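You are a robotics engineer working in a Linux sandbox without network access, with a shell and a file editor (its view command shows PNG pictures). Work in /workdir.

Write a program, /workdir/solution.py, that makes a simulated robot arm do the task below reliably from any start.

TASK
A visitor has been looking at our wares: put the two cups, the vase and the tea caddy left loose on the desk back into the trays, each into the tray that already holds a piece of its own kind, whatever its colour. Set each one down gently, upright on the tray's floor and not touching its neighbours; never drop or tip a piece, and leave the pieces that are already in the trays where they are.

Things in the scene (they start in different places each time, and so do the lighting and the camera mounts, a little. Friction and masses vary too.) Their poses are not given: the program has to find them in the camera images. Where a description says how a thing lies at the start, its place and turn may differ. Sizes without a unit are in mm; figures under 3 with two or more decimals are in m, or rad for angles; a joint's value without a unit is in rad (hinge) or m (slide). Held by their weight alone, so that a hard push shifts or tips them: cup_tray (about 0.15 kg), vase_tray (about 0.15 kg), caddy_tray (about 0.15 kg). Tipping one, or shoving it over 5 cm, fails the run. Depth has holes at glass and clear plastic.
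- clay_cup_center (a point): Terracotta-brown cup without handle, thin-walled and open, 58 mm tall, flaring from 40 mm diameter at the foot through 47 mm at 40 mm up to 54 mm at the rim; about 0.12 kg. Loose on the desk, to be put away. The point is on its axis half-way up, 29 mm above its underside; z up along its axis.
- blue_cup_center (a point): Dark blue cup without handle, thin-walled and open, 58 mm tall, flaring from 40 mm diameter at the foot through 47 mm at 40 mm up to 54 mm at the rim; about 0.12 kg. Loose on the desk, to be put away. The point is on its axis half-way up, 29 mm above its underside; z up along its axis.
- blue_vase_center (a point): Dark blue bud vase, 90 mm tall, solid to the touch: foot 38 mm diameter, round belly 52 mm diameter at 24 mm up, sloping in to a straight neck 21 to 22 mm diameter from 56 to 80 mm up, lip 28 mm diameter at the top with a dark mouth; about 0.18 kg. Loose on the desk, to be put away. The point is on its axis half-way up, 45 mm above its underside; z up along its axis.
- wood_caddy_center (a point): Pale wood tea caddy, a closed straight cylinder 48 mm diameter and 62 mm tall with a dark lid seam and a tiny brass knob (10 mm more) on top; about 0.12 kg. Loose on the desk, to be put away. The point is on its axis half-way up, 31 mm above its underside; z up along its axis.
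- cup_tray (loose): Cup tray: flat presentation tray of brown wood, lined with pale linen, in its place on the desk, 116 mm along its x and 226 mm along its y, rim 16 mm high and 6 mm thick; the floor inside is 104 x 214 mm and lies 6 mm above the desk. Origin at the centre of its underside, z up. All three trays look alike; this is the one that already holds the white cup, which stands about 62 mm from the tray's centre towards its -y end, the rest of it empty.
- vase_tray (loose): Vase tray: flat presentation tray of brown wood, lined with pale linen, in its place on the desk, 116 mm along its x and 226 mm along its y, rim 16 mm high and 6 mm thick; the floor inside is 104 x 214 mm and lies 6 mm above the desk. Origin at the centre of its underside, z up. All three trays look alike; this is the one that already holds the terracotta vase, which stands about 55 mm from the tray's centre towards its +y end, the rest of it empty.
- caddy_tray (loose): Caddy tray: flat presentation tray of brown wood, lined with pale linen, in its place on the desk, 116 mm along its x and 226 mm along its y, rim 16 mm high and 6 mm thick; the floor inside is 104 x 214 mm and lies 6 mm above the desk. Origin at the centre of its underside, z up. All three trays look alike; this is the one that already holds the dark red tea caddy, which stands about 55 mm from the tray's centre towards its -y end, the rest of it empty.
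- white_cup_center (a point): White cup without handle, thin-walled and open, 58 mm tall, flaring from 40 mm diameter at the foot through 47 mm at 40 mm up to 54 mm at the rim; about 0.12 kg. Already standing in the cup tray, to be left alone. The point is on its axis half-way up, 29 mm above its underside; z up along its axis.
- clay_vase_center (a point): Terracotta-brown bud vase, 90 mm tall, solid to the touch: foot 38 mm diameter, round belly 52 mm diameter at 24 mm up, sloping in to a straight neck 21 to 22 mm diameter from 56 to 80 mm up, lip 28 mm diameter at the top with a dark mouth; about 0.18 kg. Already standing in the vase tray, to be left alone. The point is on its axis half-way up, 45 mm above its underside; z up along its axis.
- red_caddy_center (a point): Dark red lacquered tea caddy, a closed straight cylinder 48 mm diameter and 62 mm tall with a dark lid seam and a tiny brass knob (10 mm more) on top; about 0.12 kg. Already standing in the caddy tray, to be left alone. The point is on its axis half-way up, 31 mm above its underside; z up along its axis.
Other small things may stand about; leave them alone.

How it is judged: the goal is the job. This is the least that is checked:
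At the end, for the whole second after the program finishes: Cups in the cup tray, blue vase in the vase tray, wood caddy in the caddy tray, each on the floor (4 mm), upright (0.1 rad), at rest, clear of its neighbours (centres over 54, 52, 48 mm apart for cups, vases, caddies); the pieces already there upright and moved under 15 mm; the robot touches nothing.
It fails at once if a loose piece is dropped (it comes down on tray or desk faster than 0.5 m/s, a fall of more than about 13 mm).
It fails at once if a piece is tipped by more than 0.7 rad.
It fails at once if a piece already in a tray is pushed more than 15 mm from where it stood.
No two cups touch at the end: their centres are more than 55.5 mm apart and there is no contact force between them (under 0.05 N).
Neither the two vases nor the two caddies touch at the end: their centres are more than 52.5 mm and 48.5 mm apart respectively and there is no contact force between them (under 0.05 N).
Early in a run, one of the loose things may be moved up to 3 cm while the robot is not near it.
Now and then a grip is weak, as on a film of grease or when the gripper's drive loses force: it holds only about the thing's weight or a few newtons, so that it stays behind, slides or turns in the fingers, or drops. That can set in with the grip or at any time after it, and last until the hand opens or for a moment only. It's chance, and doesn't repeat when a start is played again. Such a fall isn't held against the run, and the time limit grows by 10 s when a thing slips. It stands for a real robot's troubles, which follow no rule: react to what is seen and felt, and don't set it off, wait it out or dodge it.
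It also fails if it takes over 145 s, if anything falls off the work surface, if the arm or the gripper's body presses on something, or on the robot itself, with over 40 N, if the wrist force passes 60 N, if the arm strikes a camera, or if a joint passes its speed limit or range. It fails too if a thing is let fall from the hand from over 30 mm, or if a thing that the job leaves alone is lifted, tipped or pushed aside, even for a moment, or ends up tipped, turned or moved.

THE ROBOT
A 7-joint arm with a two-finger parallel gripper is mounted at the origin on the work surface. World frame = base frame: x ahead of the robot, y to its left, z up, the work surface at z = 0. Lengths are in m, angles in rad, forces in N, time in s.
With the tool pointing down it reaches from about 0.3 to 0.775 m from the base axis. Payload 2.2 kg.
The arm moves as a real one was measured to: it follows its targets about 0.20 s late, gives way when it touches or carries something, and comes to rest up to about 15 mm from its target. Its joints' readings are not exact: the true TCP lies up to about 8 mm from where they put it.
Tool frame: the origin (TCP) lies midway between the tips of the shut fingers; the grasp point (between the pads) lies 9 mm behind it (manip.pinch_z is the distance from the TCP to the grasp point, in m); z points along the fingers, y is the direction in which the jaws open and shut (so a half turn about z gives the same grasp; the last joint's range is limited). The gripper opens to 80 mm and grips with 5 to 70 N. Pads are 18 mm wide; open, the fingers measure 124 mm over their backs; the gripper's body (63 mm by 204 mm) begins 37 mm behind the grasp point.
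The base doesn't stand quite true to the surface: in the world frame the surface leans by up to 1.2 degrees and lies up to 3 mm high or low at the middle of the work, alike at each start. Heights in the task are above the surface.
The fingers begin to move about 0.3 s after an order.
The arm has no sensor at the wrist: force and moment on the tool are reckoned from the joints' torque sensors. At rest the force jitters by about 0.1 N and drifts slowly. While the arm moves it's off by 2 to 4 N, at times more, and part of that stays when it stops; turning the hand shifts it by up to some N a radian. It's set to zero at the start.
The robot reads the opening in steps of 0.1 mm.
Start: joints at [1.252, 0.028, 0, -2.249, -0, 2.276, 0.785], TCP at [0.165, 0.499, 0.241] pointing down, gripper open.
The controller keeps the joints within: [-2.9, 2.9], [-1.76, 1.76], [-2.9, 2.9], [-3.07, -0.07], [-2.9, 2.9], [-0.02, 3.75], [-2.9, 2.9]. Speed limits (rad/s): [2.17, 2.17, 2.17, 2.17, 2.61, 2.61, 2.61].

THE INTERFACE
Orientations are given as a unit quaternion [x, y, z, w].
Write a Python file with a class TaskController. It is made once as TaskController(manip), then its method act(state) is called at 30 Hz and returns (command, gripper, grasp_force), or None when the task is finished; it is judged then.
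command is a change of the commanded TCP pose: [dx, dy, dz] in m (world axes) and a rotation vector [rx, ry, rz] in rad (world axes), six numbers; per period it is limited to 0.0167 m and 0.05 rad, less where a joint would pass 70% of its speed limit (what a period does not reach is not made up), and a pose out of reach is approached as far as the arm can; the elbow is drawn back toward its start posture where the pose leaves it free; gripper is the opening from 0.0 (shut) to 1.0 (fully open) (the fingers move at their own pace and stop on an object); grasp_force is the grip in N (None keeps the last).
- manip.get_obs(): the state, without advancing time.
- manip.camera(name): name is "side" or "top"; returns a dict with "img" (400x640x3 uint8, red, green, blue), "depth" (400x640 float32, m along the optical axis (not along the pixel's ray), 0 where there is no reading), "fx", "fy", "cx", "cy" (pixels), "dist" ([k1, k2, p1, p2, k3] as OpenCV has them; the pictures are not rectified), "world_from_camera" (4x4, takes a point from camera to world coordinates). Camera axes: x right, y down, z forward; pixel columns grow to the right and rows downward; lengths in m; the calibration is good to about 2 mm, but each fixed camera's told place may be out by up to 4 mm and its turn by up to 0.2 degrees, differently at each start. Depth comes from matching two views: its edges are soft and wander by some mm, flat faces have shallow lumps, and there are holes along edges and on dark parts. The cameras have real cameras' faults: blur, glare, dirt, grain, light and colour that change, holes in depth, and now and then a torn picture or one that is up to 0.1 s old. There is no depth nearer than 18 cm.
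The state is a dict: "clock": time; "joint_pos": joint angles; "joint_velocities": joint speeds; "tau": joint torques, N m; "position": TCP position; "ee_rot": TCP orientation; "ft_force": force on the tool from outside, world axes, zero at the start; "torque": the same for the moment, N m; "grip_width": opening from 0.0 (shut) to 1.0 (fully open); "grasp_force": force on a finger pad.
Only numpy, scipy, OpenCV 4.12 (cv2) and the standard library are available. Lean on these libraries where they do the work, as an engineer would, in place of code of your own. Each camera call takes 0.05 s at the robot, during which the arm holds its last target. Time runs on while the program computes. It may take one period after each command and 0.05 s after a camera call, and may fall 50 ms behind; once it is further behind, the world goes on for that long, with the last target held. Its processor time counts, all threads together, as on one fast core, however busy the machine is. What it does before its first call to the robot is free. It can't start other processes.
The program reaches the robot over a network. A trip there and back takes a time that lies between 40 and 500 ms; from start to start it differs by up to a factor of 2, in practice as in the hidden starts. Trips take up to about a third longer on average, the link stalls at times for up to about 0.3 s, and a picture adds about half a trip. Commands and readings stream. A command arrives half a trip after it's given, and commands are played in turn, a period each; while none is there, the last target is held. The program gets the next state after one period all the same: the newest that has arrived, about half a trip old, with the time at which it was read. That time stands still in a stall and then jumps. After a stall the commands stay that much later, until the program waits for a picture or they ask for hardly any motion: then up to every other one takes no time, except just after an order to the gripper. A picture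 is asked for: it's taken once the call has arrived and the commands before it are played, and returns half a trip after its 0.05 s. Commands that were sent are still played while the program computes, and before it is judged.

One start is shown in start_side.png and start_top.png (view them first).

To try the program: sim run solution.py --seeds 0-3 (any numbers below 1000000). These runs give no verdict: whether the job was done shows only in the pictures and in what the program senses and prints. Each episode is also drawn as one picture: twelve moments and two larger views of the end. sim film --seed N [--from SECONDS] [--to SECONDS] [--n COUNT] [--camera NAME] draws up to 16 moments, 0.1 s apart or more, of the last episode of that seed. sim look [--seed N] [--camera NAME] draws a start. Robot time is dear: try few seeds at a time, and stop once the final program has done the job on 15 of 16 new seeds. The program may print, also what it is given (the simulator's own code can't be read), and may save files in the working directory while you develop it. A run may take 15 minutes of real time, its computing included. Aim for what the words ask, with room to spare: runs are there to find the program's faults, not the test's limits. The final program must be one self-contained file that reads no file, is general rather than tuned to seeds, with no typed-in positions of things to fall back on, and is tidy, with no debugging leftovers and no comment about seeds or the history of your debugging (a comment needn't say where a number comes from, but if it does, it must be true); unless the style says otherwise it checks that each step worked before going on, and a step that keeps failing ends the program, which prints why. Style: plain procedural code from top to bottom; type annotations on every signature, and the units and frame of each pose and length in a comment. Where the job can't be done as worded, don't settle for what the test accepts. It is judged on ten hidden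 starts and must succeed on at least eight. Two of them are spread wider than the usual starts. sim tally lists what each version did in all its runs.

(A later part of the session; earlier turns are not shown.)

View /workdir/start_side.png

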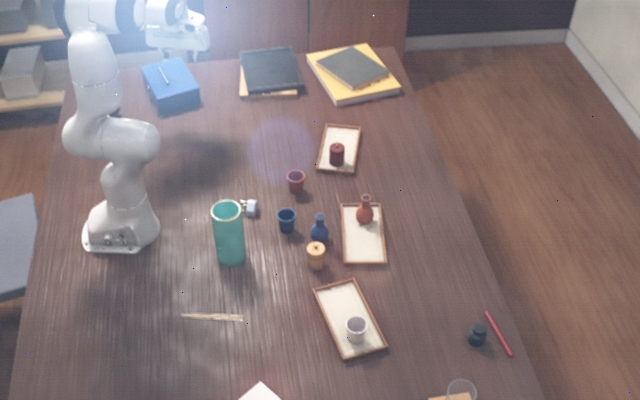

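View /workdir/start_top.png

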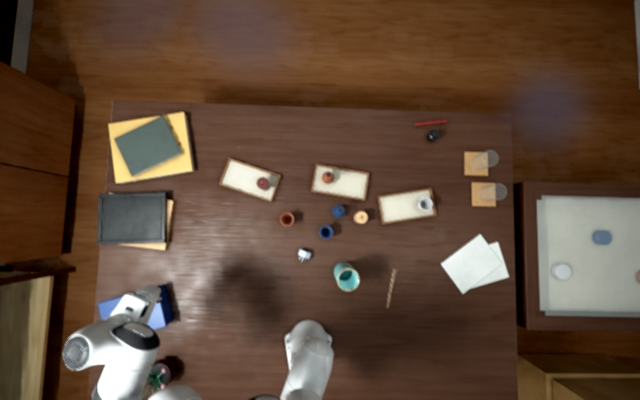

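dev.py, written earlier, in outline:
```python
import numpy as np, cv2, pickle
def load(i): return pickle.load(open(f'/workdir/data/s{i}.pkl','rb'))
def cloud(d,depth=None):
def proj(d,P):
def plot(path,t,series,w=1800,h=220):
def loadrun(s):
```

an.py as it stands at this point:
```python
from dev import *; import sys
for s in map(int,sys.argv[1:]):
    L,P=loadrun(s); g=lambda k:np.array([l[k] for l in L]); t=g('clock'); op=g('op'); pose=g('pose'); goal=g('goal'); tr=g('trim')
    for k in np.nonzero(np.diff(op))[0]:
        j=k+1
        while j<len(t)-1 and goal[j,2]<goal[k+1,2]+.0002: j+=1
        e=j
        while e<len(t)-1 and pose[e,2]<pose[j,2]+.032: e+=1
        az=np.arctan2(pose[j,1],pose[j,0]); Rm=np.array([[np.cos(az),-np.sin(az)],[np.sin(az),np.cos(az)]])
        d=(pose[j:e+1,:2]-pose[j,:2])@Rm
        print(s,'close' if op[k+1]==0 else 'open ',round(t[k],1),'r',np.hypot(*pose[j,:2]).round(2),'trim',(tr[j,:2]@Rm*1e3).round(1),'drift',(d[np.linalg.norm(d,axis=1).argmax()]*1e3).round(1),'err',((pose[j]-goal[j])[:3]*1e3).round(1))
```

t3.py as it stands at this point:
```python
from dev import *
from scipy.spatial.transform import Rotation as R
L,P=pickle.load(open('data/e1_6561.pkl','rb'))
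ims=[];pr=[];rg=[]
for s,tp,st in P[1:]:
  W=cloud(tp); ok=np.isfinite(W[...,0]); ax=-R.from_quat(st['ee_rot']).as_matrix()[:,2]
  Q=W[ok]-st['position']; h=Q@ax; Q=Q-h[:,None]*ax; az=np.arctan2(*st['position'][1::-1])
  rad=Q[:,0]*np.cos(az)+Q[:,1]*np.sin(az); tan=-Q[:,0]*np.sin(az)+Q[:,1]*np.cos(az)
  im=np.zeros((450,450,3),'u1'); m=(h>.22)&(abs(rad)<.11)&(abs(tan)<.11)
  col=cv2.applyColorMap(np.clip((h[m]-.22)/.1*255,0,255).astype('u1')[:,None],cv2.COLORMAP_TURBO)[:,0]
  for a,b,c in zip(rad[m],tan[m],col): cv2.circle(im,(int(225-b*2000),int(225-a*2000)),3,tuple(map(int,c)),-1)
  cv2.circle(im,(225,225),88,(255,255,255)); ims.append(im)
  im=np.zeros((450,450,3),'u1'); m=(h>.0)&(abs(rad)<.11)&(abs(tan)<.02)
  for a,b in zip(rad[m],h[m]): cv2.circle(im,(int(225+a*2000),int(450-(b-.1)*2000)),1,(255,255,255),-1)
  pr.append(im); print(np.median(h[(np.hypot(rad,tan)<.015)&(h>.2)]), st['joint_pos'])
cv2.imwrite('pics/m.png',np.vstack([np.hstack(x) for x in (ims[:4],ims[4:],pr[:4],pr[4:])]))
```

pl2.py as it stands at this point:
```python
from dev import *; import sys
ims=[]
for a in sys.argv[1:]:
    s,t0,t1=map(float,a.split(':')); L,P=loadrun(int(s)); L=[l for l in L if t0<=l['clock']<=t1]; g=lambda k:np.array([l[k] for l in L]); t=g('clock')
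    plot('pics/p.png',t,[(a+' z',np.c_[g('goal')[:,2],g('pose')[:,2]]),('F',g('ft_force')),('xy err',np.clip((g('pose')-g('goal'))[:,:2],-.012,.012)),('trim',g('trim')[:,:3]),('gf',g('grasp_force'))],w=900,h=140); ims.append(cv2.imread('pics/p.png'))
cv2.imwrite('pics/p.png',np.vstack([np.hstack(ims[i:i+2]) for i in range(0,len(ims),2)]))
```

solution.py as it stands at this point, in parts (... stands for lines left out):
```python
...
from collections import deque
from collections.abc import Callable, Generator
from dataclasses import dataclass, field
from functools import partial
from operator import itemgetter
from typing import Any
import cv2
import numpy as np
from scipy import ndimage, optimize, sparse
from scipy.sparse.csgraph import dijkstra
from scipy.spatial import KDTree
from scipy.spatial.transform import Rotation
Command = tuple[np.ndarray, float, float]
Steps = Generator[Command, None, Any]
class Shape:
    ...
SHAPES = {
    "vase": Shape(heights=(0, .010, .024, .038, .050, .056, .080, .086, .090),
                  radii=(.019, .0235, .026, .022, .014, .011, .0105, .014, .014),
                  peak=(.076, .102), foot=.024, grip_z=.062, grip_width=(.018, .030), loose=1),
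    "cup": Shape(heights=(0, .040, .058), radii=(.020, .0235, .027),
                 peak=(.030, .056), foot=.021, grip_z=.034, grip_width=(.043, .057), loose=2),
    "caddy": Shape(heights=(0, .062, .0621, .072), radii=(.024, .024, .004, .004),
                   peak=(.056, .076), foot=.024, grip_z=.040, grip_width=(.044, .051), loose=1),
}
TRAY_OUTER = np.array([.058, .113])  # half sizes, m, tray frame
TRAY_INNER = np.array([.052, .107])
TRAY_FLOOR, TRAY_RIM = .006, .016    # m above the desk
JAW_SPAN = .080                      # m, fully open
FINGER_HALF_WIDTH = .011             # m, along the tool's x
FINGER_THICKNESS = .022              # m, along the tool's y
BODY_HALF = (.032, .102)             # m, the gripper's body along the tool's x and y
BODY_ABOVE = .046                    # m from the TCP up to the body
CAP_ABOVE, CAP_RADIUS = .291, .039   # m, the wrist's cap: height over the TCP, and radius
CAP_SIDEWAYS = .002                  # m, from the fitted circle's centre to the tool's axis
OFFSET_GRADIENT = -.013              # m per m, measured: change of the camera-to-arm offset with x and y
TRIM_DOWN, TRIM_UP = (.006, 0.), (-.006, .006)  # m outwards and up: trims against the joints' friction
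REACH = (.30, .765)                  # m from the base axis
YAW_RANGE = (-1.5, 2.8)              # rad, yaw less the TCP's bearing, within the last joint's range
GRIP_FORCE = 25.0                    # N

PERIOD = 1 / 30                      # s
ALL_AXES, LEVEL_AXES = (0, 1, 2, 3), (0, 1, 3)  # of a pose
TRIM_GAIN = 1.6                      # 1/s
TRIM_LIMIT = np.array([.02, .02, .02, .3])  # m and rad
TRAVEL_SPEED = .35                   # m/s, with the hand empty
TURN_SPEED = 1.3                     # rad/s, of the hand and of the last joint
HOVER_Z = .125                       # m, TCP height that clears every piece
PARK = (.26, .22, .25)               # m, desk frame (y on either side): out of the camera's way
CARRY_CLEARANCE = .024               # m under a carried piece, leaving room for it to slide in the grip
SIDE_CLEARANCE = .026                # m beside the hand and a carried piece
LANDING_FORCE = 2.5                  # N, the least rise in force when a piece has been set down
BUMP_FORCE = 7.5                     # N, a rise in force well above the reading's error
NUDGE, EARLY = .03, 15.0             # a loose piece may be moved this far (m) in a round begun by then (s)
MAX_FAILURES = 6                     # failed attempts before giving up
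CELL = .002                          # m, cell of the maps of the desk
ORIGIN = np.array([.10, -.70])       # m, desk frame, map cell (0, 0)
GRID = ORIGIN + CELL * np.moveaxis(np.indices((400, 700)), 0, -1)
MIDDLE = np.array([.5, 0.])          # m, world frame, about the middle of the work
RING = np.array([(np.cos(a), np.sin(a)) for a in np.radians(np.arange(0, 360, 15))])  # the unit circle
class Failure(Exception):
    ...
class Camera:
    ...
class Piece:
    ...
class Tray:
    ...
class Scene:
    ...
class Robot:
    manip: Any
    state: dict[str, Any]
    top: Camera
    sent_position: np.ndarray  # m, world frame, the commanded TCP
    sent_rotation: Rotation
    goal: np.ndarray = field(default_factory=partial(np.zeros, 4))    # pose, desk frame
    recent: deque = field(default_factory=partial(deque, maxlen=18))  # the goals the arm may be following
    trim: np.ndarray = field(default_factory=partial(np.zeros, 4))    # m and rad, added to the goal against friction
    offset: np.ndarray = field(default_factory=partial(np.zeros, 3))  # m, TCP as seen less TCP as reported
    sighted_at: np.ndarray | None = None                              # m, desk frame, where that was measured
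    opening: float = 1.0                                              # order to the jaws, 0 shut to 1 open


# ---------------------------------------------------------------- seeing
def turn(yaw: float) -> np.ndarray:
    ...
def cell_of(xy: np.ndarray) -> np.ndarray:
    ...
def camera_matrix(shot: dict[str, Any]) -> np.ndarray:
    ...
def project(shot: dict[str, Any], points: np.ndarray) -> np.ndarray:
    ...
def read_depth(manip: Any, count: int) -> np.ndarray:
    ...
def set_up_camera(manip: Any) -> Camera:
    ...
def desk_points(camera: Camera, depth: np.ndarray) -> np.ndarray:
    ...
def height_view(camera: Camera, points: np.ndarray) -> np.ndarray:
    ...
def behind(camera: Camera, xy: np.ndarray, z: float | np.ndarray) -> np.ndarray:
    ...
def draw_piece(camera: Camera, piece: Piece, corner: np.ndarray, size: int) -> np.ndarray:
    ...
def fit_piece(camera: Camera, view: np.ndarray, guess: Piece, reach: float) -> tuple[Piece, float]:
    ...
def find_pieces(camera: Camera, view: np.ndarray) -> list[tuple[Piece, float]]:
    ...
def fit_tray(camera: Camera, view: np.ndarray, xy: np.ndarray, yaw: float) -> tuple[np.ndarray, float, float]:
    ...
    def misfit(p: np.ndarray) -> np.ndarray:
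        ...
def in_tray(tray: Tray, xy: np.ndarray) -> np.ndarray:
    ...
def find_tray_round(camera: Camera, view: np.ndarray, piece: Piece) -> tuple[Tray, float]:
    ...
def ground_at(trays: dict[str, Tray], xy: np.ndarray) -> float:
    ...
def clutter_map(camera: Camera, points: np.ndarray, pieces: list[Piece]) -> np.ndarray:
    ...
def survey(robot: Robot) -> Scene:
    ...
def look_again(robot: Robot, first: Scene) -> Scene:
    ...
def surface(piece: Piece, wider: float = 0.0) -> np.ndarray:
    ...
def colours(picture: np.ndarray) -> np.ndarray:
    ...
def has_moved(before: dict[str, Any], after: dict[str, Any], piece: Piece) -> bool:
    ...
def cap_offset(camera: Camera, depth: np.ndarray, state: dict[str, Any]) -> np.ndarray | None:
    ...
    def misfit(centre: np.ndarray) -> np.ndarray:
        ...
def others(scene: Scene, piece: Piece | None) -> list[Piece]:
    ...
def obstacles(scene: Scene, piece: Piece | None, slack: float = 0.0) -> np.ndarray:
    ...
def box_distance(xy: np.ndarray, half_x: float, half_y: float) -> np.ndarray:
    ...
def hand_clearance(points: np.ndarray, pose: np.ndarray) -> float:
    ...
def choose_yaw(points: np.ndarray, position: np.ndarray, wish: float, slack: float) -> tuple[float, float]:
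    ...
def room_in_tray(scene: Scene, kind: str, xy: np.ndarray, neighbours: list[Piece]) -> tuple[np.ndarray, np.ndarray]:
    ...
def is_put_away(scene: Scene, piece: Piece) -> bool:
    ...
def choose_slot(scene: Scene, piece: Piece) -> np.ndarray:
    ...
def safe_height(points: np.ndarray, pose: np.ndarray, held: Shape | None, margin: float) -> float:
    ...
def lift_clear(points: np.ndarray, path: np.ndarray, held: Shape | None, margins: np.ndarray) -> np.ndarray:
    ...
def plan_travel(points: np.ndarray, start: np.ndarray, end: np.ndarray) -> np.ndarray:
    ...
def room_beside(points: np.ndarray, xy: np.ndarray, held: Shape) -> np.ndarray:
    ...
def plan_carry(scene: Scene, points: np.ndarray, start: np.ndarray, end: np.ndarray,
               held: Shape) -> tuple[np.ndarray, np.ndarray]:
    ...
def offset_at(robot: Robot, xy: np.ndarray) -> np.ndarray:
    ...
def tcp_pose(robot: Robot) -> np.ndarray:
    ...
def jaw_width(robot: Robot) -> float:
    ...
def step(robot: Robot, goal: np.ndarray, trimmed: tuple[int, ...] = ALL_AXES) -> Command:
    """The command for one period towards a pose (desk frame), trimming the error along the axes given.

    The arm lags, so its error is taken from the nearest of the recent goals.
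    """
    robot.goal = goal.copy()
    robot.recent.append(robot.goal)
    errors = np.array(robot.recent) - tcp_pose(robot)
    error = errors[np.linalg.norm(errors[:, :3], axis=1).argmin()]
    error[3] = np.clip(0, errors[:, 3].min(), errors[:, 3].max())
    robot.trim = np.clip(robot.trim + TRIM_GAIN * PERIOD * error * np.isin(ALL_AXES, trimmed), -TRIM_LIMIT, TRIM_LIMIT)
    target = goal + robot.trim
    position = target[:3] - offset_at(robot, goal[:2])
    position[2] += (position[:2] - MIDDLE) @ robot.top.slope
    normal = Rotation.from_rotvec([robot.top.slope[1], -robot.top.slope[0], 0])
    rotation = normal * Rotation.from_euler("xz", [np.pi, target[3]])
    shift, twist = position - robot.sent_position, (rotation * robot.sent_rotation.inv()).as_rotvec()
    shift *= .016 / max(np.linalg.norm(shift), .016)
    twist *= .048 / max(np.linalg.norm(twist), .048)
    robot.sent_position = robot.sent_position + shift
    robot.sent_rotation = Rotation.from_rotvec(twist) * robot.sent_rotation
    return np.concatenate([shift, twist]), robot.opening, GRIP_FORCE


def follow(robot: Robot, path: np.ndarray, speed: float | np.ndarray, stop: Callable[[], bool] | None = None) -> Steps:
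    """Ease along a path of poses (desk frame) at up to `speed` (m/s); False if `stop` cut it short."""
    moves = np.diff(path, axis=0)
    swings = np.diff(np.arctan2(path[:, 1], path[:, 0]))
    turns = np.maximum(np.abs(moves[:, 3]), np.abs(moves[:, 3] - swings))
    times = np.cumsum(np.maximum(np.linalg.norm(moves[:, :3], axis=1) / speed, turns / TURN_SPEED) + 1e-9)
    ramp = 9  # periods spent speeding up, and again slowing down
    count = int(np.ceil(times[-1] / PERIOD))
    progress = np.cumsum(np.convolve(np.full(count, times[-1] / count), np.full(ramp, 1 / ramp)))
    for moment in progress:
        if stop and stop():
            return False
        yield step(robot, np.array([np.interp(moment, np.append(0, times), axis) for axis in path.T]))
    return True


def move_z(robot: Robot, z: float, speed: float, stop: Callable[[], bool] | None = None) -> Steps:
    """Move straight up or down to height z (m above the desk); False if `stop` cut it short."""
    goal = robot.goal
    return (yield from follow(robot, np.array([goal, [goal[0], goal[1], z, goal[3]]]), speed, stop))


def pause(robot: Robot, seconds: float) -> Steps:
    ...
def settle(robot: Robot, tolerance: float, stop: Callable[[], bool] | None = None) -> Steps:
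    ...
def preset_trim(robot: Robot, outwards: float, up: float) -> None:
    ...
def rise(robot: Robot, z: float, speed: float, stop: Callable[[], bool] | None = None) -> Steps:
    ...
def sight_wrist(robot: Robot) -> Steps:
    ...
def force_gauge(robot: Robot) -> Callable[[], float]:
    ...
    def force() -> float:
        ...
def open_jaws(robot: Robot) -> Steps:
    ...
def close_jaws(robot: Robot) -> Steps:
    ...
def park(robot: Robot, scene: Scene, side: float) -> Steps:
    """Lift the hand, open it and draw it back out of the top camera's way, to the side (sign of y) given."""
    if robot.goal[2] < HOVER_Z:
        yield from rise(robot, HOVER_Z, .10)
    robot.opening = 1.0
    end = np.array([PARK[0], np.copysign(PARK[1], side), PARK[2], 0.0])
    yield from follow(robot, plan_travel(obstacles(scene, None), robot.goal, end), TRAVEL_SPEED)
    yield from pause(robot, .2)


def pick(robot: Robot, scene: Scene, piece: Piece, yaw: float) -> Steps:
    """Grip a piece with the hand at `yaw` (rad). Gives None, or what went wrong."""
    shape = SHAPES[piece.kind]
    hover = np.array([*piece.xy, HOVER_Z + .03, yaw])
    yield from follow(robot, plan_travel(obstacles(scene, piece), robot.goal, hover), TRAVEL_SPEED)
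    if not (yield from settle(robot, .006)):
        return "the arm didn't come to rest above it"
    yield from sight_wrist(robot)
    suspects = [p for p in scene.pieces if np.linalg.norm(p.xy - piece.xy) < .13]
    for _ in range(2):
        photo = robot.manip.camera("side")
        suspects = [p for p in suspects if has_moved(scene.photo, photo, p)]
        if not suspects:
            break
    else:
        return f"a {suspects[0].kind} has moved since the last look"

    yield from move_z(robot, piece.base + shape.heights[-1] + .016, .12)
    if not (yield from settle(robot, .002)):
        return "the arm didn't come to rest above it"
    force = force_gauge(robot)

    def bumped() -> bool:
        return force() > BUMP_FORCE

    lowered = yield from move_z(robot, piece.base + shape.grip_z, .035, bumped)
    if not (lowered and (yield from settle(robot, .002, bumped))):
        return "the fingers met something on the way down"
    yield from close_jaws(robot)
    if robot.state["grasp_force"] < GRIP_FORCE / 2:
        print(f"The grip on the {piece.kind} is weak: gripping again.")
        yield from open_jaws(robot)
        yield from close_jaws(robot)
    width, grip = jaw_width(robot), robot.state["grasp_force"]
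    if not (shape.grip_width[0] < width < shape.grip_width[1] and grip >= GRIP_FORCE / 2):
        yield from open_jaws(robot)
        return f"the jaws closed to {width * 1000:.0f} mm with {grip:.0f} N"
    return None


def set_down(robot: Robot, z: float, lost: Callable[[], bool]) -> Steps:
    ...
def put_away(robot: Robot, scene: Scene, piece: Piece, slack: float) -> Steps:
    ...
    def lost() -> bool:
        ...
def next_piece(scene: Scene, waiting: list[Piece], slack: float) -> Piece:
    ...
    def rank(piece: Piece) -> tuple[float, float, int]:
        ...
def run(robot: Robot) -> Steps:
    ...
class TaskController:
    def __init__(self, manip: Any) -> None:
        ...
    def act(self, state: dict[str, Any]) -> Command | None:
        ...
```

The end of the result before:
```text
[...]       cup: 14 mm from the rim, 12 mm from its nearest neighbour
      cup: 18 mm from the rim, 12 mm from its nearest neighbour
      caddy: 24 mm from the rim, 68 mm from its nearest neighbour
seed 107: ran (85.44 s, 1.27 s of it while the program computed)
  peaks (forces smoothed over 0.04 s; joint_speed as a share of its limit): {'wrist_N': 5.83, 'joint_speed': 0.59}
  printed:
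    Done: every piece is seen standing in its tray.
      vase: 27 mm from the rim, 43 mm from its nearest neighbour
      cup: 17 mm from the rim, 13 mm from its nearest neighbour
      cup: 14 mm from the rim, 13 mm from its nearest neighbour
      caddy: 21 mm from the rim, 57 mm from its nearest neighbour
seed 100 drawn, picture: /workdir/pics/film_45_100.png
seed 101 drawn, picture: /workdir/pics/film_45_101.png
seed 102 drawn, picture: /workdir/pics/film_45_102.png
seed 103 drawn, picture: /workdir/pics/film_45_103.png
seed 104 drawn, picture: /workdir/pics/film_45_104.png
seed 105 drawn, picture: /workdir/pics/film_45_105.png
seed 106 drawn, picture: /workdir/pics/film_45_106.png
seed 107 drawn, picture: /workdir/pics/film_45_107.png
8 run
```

```bash
cd /workdir; python3 - <<'E'
import cv2,numpy as np
ims=[cv2.imread(f'pics/film_45_{s}.png') for s in range(100,108)]
t=[cv2.resize(i[675+90:1125-20,600+180:600+480],None,fx=1.55,fy=1.55,interpolation=cv2.INTER_CUBIC) for i in ims]
cv2.imwrite('pics/m.png',np.vstack([np.hstack(t[:4]),np.hstack(t[4:])]))
E
cat solution.py wrap.txt | sed 's/        r=s.c.robot$/        r=s.c.robot; out=None if st["clock"]>11 else out/' > logged.py; sim run logged.py --seeds 106 | tee out.txt; mv $(grep -o '/workdir/data/r_[0-9]*.pkl' out.txt) data/run106.pkl
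python3 -c "
from dev import *
L,P=loadrun(106); g=lambda k:np.array([l[k] for l in L]); t=g('clock')
plot('pics/p.png',t,[('goal',g('goal')),('err',np.clip((g('goal')-g('pose'))[:,:3],-.02,.02)),('yawerr',np.clip((g('goal')-g('pose'))[:,3],-.2,.2)),('trim',g('trim')[:,:3]),('trimyaw',g('trim')[:,3]),('q',g('joint_pos')[:,[0,2,4,6]])],w=1200,h=170)"
```

View /workdir/pics/m.png

View /workdir/pics/p.png

```text
seed 106: ran (12.94 s, 0.74 s of it while the program computed)
  peaks (forces smoothed over 0.04 s; joint_speed as a share of its limit): {'wrist_N': 2.23, 'joint_speed': 0.48}
  printed:
    At 10 s, with the vase: the arm didn't come to rest above it.
    LOG /workdir/data/r_25370.pkl 11.5083
seed 106 drawn, picture: /workdir/pics/film_46_106.png
1 run
```

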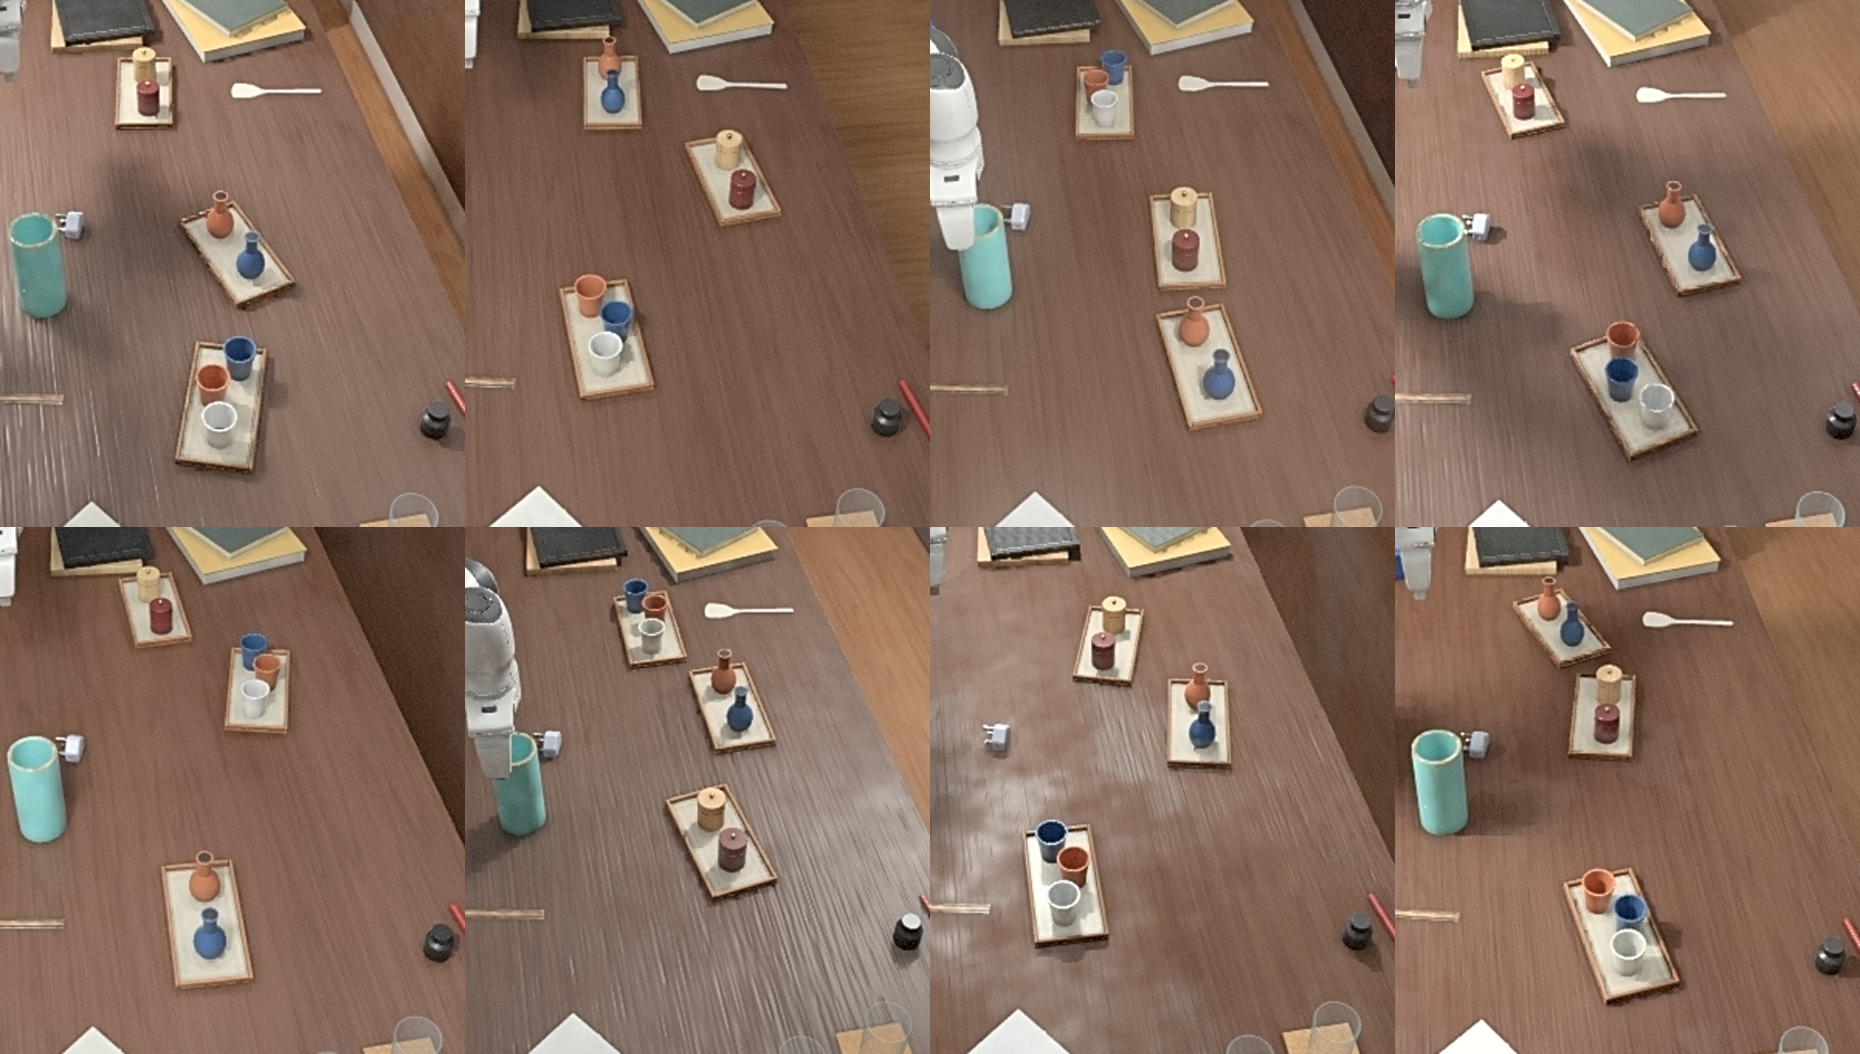

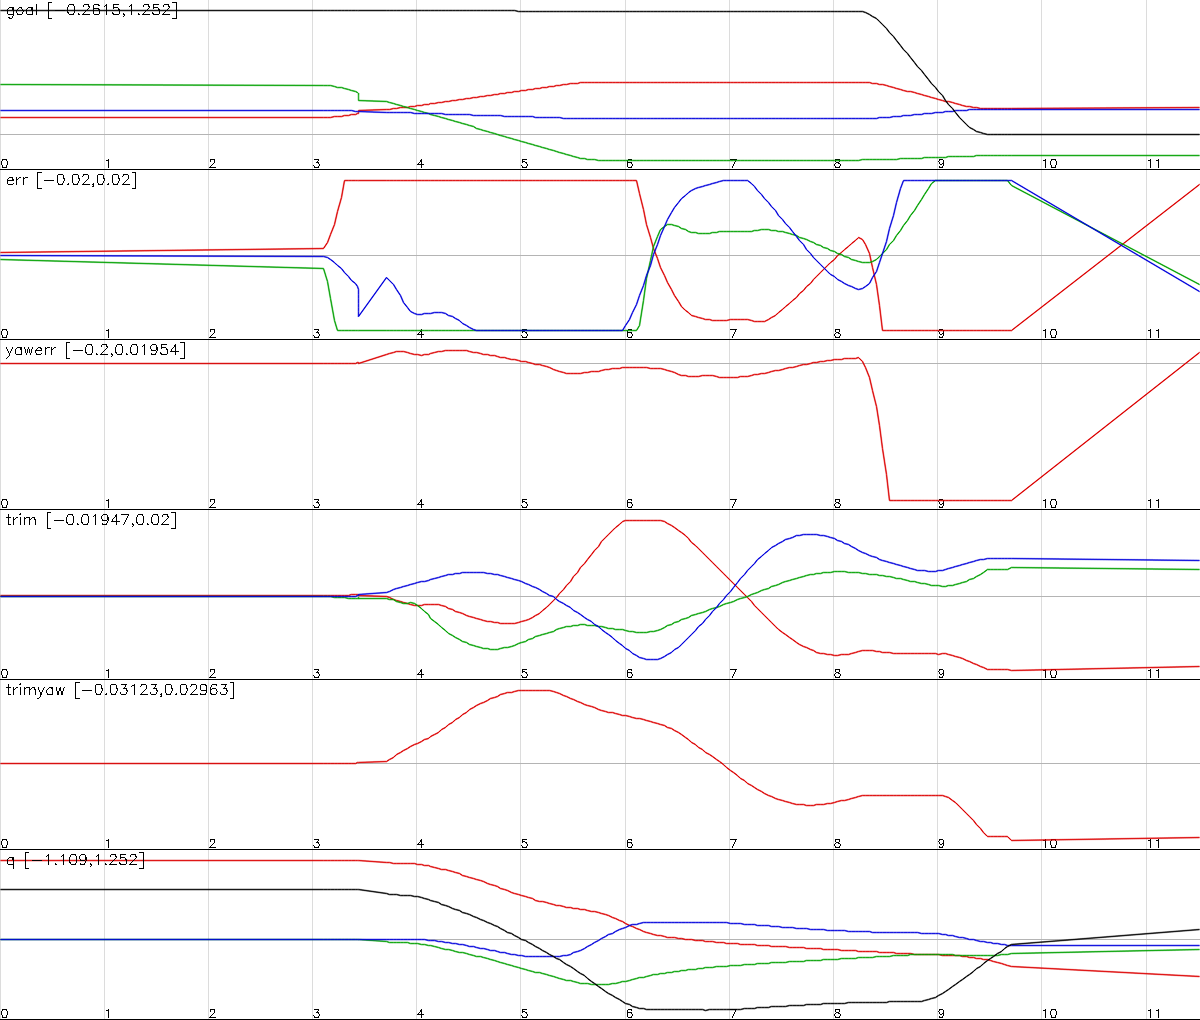

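```bash
cd /workdir; python3 - <<'E'
s=open('solution.py').read()
def rep(a,b):
    global s
    assert s.count(a)>=1,a
    s=s.replace(a,b)
def between(a,b,new):
    global s
    i=s.index(a); j=s.index(b,i); s=s[:i]+new+s[j:]
rep("maxlen=18))  # the goals the arm may be following\n","maxlen=21))  # the goals the arm may be following\n    unseen: deque = field(default_factory=partial(deque, maxlen=11))  # changes of trim too new to show in the readings\n")
rep("TRIM_GAIN = 1.6 ","TRIM_GAIN = 2.8 ")
between("def step(","    target = goal",'''def adjust_trim(robot: Robot, axes: tuple[int, ...]) -> None:
    """Work the arm's error along the given axes of the pose into the trim.

    The arm lags, the more so after the link has stalled, so its error is taken from the nearest
    of the recent goals, and being behind even the oldest of them isn't counted.
    """
    errors = np.array(robot.recent) - tcp_pose(robot)
    nearest = np.linalg.norm(errors[:, :3], axis=1).argmin()
    error = np.append(errors[nearest, :3], np.clip(0, errors[:, 3].min(), errors[:, 3].max()))
    heading = errors[:2][-1, :3] - errors[0, :3]
    if nearest == 0 and heading.any():
        error[:3] -= heading * (error[:3] @ heading) / (heading @ heading)
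    change = TRIM_GAIN * PERIOD * (error - sum(robot.unseen)) * np.isin(ALL_AXES, axes)
    robot.unseen.append(change)
    robot.trim = np.clip(robot.trim + change, -TRIM_LIMIT, TRIM_LIMIT)


def step(robot: Robot, goal: np.ndarray, trimmed: tuple[int, ...] = ALL_AXES) -> Command:
    """The command for one period towards a pose (desk frame), trimming the error along the axes given."""
    robot.goal = goal.copy()
    robot.recent.append(robot.goal)
    adjust_trim(robot, trimmed)
''')
rep("heading.any()","np.linalg.norm(heading) > 1e-6")
open('solution.py','w').write(s)
E
cat solution.py wrap.txt > logged.py; sim run logged.py --seeds 106 | tee out.txt; mv $(grep -o '/workdir/data/r_[0-9]*.pkl' out.txt) data/run106.pkl
python3 -c "
from dev import *
L,P=loadrun(106); L=[l for l in L if l['clock']<50]; g=lambda k:np.array([l[k] for l in L]); t=g('clock')
plot('pics/p.png',t,[('goal',g('goal')[:,:3]),('z',np.c_[g('goal')[:,2],g('pose')[:,2]]),('err',np.clip((g('goal')-g('pose'))[:,:3],-.02,.02)),('trim',g('trim')[:,:3]),('F',g('ft_force')),('w',g('grip_width'))],w=1800,h=190)"; python3 an.py 106
```

View /workdir/pics/p.png

```text
seed 106: ran (96.93 s, 1.77 s of it while the program computed)
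  peaks (forces smoothed over 0.04 s; joint_speed as a share of its limit): {'wrist_N': 5.41, 'joint_speed': 0.6}
  printed:
    At 11 s, with the vase: a vase has moved since the last look.
    Done: every piece is seen standing in its tray.
      vase: 23 mm from the rim, 55 mm from its nearest neighbour
      cup: 13 mm from the rim, 14 mm from its nearest neighbour
      cup: 15 mm from the rim, 14 mm from its nearest neighbour
      caddy: 21 mm from the rim, 65 mm from its nearest neighbour
    LOG /workdir/data/r_26610.pkl 93.8917
seed 106 drawn, picture: /workdir/pics/film_47_106.png
1 run
106 close 19.9 r 0.6 trim [-6.1  0.7] drift [1.9 0.1] err [ 0.7 -0.4  0.4]
106 open  29.1 r 0.7 trim [-6.1  1.3] drift [6.4 0.1] err [ 1.5 -0.2 -0.4]
106 close 41.1 r 0.49 trim [-6.1  2.7] drift [5.6 0.3] err [ 0.7 -0.3 -0.7]
106 open  51.4 r 0.53 trim [-6.  -4.6] drift [7.  0.3] err [ 0.4 -0.4 -1.7]
106 close 63.5 r 0.56 trim [-6.1  0.1] drift [ 5.3 -0.8] err [1.2 0.3 0.4]
106 open  71.2 r 0.47 trim [-6.1 -2.9] drift [6.1 0.1] err [ 1.   0.2 -1.7]
106 close 82.5 r 0.43 trim [-6.1  3.4] drift [ 3.5 -0.3] err [0.9 0.2 1. ]
106 open  90.3 r 0.67 trim [-6.1  4.8] drift [ 6.5 -0. ] err [ 0.6  0.4 -2.6]
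```

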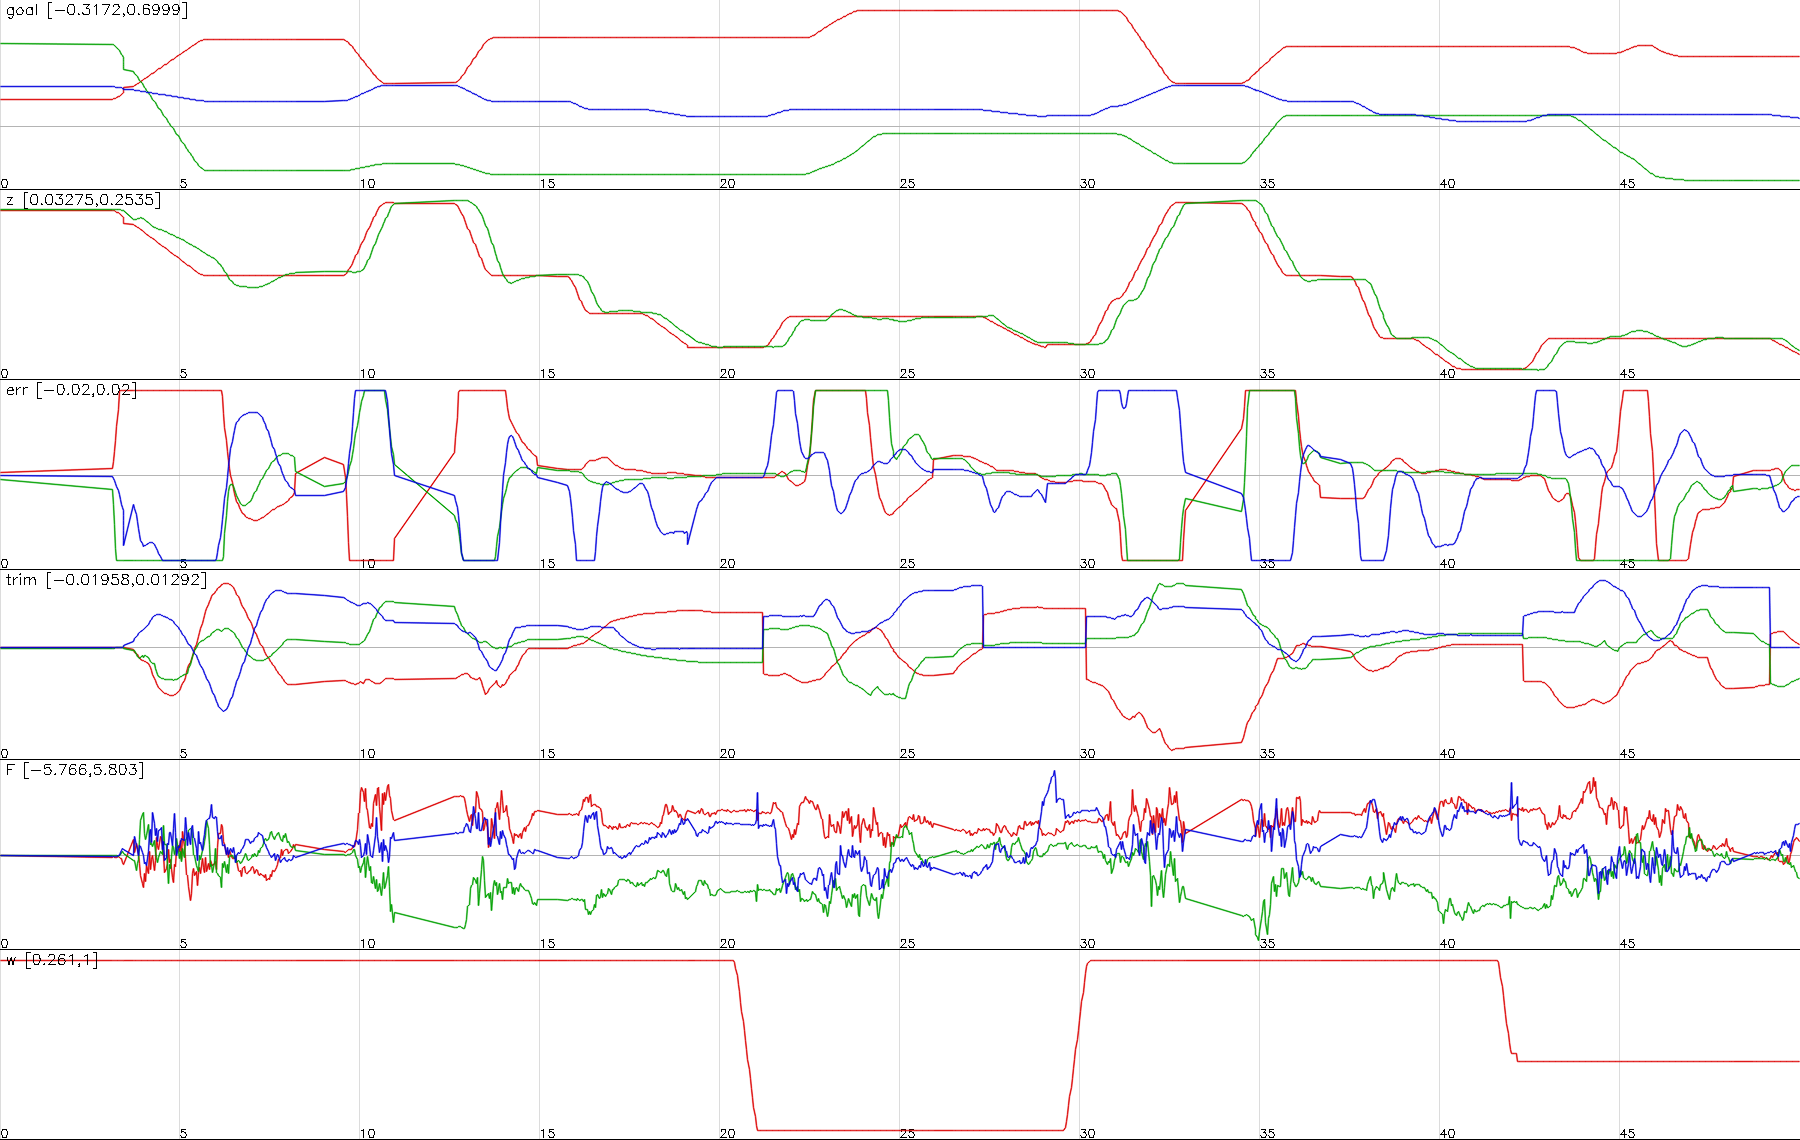

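```bash
cd /workdir; python3 - <<'E'
s=open('solution.py').read()
def rep(a,b):
    global s
    assert s.count(a)>=1,a
    s=s.replace(a,b)
rep("speed: float | np.ndarray, stop: Callable[[], bool] | None = None) -> Steps:","speed: float | np.ndarray, stop: Callable[[], bool] | None = None,\n           trimmed: tuple[int, ...] = ALL_AXES) -> Steps:")
rep("for axis in path.T]))","for axis in path.T]), trimmed)")
rep("def move_z(",'''def travel(robot: Robot, points: np.ndarray, end: np.ndarray) -> Steps:
    """Take the empty hand quickly to a pose (desk frame). Errors at that speed don't last, so none is trimmed."""
    yield from follow(robot, plan_travel(points, robot.goal, end), TRAVEL_SPEED, trimmed=())


def move_z(''')
rep("follow(robot, plan_travel(obstacles(scene, None), robot.goal, end), TRAVEL_SPEED)","travel(robot, obstacles(scene, None), end)")
rep("follow(robot, plan_travel(obstacles(scene, piece), robot.goal, hover), TRAVEL_SPEED)","travel(robot, obstacles(scene, piece), hover)")
open('solution.py','w').write(s)
E
awk 'length>120{print NR": "length}' solution.py; sim run solution.py --seeds 200-207 | tee f2.txt | grep -v -e printed -e drawn
```

```text
seed 200: ran (91.58 s, 1.02 s of it while the program computed)
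  peaks (forces smoothed over 0.04 s; joint_speed as a share of its limit): {'wrist_N': 4.37, 'joint_speed': 0.63}
    Done: every piece is seen standing in its tray.
      vase: 25 mm from the rim, 55 mm from its nearest neighbour
      cup: 17 mm from the rim, 13 mm from its nearest neighbour
      cup: 13 mm from the rim, 13 mm from its nearest neighbour
      caddy: 27 mm from the rim, 56 mm from its nearest neighbour
seed 201: ran (90.58 s, 1.09 s of it while the program computed)
  peaks (forces smoothed over 0.04 s; joint_speed as a share of its limit): {'wrist_N': 4.84, 'joint_speed': 0.61}
    Done: every piece is seen standing in its tray.
      vase: 28 mm from the rim, 55 mm from its nearest neighbour
      cup: 12 mm from the rim, 21 mm from its nearest neighbour
      cup: 12 mm from the rim, 21 mm from its nearest neighbour
      caddy: 21 mm from the rim, 58 mm from its nearest neighbour
seed 202: ran (92.51 s, 1.3 s of it while the program computed)
  peaks (forces smoothed over 0.04 s; joint_speed as a share of its limit): {'wrist_N': 4.76, 'joint_speed': 0.66}
    At 6 s, with the vase: a caddy has moved since the last look.
    Done: every piece is seen standing in its tray.
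      vase: 26 mm from the rim, 56 mm from its nearest neighbour
      cup: 14 mm from the rim, 18 mm from its nearest neighbour
      cup: 14 mm from the rim, 18 mm from its nearest neighbour
      caddy: 24 mm from the rim, 53 mm from its nearest neighbour
seed 203: ran (87.87 s, 1.1 s of it while the program computed)
  peaks (forces smoothed over 0.04 s; joint_speed as a share of its limit): {'wrist_N': 6.05, 'joint_speed': 0.62}
    Done: every piece is seen standing in its tray.
      vase: 27 mm from the rim, 63 mm from its nearest neighbour
      cup: 18 mm from the rim, 18 mm from its nearest neighbour
      cup: 10 mm from the rim, 18 mm from its nearest neighbour
      caddy: 24 mm from the rim, 53 mm from its nearest neighbour
seed 204: ran (91.2 s, 1.78 s of it while the program computed)
  peaks (forces smoothed over 0.04 s; joint_speed as a share of its limit): {'wrist_N': 4.82, 'joint_speed': 0.58}
    Done: every piece is seen standing in its tray.
      vase: 23 mm from the rim, 45 mm from its nearest neighbour
      cup: 14 mm from the rim, 16 mm from its nearest neighbour
      cup: 15 mm from the rim, 16 mm from its nearest neighbour
      caddy: 28 mm from the rim, 51 mm from its nearest neighbour
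seed 205: ran (82.22 s, 1.02 s of it while the program computed)
  peaks (forces smoothed over 0.04 s; joint_speed as a share of its limit): {'wrist_N': 5.18, 'joint_speed': 0.57}
    Done: every piece is seen standing in its tray.
      vase: 27 mm from the rim, 60 mm from its nearest neighbour
      cup: 15 mm from the rim, 17 mm from its nearest neighbour
      cup: 10 mm from the rim, 18 mm from its nearest neighbour
      caddy: 28 mm from the rim, 62 mm from its nearest neighbour
seed 206: ran (83.45 s, 1.13 s of it while the program computed)
  peaks (forces smoothed over 0.04 s; joint_speed as a share of its limit): {'wrist_N': 5.09, 'joint_speed': 0.69}
    Done: every piece is seen standing in its tray.
      vase: 27 mm from the rim, 59 mm from its nearest neighbour
      cup: 12 mm from the rim, 17 mm from its nearest neighbour
      cup: 11 mm from the rim, 17 mm from its nearest neighbour
      caddy: 26 mm from the rim, 57 mm from its nearest neighbour
seed 207: ran (93.19 s, 1.28 s of it while the program computed)
  peaks (forces smoothed over 0.04 s; joint_speed as a share of its limit): {'wrist_N': 5.44, 'joint_speed': 0.66}
    Done: every piece is seen standing in its tray.
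      vase: 26 mm from the rim, 54 mm from its nearest neighbour
      cup: 15 mm from the rim, 13 mm from its nearest neighbour
      cup: 13 mm from the rim, 13 mm from its nearest neighbour
      caddy: 27 mm from the rim, 60 mm from its nearest neighbour
8 run
```

```bash
cd /workdir; python3 -c "
from dev import *
lim=np.array([2.17]*4+[2.61]*3)
for s in (14,18,19,20,21,22,23,106):
    L,P=loadrun(s); g=lambda k:np.array([l[k] for l in L]); t=g('clock'); v=abs(g('joint_velocities'))/lim; k=v.max(1).argmax()
    print(s,v.max(0).round(2),round(t[k],1),g('pose')[k],g('op')[k], ((g('pose')[k+3]-g('pose')[k-3])/(t[k+3]-t[k-3])).round(2))
"
```

```text
14 [0.26 0.57 0.27 0.63 0.3  0.2  0.47] 26.4 [ 0.4025 -0.3734  0.2029  0.5959] 1.0 [-0.29  0.3   0.04 -1.09]
18 [0.27 0.57 0.27 0.61 0.19 0.24 0.51] 71.0 [0.5665 0.1885 0.1815 0.3719] 1.0 [-0.38  0.03  0.07 -0.39]
19 [0.24 0.61 0.24 0.54 0.17 0.23 0.54] 32.0 [ 0.3099 -0.2735  0.2194 -0.2466] 1.0 [-0.21  0.22  0.19  0.99]
20 [0.3  0.58 0.29 0.57 0.2  0.33 0.57] 94.0 [0.326  0.2686 0.2224 0.1194] 1.0 [-0.25 -0.2   0.14 -0.41]
21 [0.27 0.6  0.25 0.58 0.13 0.23 0.44] 87.3 [ 0.3312  0.2572  0.2158 -0.0776] 1.0 [-0.28 -0.13  0.18  0.32]
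22 [0.26 0.58 0.28 0.56 0.22 0.3  0.5 ] 65.1 [ 0.3257 -0.2365  0.2042 -0.2312] 1.0 [-0.27  0.02  0.25  0.87]
23 [0.3  0.58 0.27 0.46 0.21 0.35 0.5 ] 88.2 [ 0.3307 -0.2618  0.2214  0.1577] 1.0 [-0.27  0.18  0.15 -0.55]
106 [0.34 0.6  0.27 0.52 0.36 0.28 0.49] 54.4 [ 0.32   -0.2589  0.2115  0.2541] 1.0 [-0.24  0.14  0.22 -1.  ]
```

```bash
cd /workdir; python3 - <<'E'
s=open('solution.py').read()
def rep(a,b):
    global s
    assert s.count(a)>=1,a
    s=s.replace(a,b)
rep("TRAVEL_SPEED = .35                   # m/s, with the hand empty","TRAVEL_SPEEDS = (.33, .17)           # m/s with the hand empty: at mid reach, and stretched out")
rep('''    yield from follow(robot, plan_travel(points, robot.goal, end), TRAVEL_SPEED, trimmed=())
''','''    path = plan_travel(points, robot.goal, end)
    # Stretched out, the elbow has to turn faster for the same speed of the hand.
    speeds = np.interp(np.linalg.norm(path[1:, :2], axis=1), (.58, REACH[1]), TRAVEL_SPEEDS)
    yield from follow(robot, path, speeds, trimmed=())
''')
open('solution.py','w').write(s)
E
md5sum solution.py; sim run solution.py --seeds 300-307 | tee f3.txt | grep -v -e printed -e drawn
```

```text
a77ce1f52e245bc058cab13702c5e63b  solution.py
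seed 300: ran (87.18 s, 1.3 s of it while the program computed)
  peaks (forces smoothed over 0.04 s; joint_speed as a share of its limit): {'wrist_N': 5.89, 'joint_speed': 0.53}
    At 8 s, with the vase: a cup has moved since the last look.
    Done: every piece is seen standing in its tray.
      vase: 27 mm from the rim, 43 mm from its nearest neighbour
      cup: 17 mm from the rim, 19 mm from its nearest neighbour
      cup: 19 mm from the rim, 12 mm from its nearest neighbour
      caddy: 25 mm from the rim, 51 mm from its nearest neighbour
seed 301: ran (87.39 s, 1.19 s of it while the program computed)
  peaks (forces smoothed over 0.04 s; joint_speed as a share of its limit): {'wrist_N': 5.52, 'joint_speed': 0.55}
    Done: every piece is seen standing in its tray.
      vase: 28 mm from the rim, 46 mm from its nearest neighbour
      cup: 13 mm from the rim, 17 mm from its nearest neighbour
      cup: 15 mm from the rim, 10 mm from its nearest neighbour
      caddy: 23 mm from the rim, 57 mm from its nearest neighbour
seed 302: ran (81.32 s, 1.19 s of it while the program computed)
  peaks (forces smoothed over 0.04 s; joint_speed as a share of its limit): {'wrist_N': 5.53, 'joint_speed': 0.58}
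    Done: every piece is seen standing in its tray.
      vase: 26 mm from the rim, 62 mm from its nearest neighbour
      cup: 19 mm from the rim, 18 mm from its nearest neighbour
      cup: 11 mm from the rim, 19 mm from its nearest neighbour
      caddy: 24 mm from the rim, 55 mm from its nearest neighbour
seed 303: ran (89.1 s, 1.15 s of it while the program computed)
  peaks (forces smoothed over 0.04 s; joint_speed as a share of its limit): {'wrist_N': 4.84, 'joint_speed': 0.68}
    Done: every piece is seen standing in its tray.
      vase: 24 mm from the rim, 63 mm from its nearest neighbour
      cup: 19 mm from the rim, 15 mm from its nearest neighbour
      cup: 9 mm from the rim, 17 mm from its nearest neighbour
      caddy: 26 mm from the rim, 59 mm from its nearest neighbour
seed 304: ran (86.56 s, 1.1 s of it while the program computed)
  peaks (forces smoothed over 0.04 s; joint_speed as a share of its limit): {'wrist_N': 4.88, 'joint_speed': 0.61}
    Done: every piece is seen standing in its tray.
      vase: 28 mm from the rim, 58 mm from its nearest neighbour
      cup: 18 mm from the rim, 16 mm from its nearest neighbour
      cup: 12 mm from the rim, 22 mm from its nearest neighbour
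      caddy: 24 mm from the rim, 53 mm from its nearest neighbour
seed 305: ran (90.47 s, 1.14 s of it while the program computed)
  peaks (forces smoothed over 0.04 s; joint_speed as a share of its limit): {'wrist_N': 5.05, 'joint_speed': 0.57}
    The grip on the cup is weak: gripping again.
    Done: every piece is seen standing in its tray.
      vase: 26 mm from the rim, 49 mm from its nearest neighbour
      cup: 17 mm from the rim, 15 mm from its nearest neighbour
      cup: 15 mm from the rim, 15 mm from its nearest neighbour
      caddy: 22 mm from the rim, 64 mm from its nearest neighbour
seed 306: ran (81.98 s, 1.06 s of it while the program computed)
  peaks (forces smoothed over 0.04 s; joint_speed as a share of its limit): {'wrist_N': 5.96, 'joint_speed': 0.57}
    Done: every piece is seen standing in its tray.
      vase: 27 mm from the rim, 43 mm from its nearest neighbour
      cup: 13 mm from the rim, 13 mm from its nearest neighbour
      cup: 17 mm from the rim, 13 mm from its nearest neighbour
      caddy: 26 mm from the rim, 45 mm from its nearest neighbour
seed 307: ran (89.33 s, 1.32 s of it while the program computed)
  peaks (forces smoothed over 0.04 s; joint_speed as a share of its limit): {'wrist_N': 5.6, 'joint_speed': 0.58}
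    Done: every piece is seen standing in its tray.
      vase: 24 mm from the rim, 57 mm from its nearest neighbour
      cup: 14 mm from the rim, 15 mm from its nearest neighbour
      cup: 16 mm from the rim, 15 mm from its nearest neighbour
      caddy: 26 mm from the rim, 53 mm from its nearest neighbour
8 run
```

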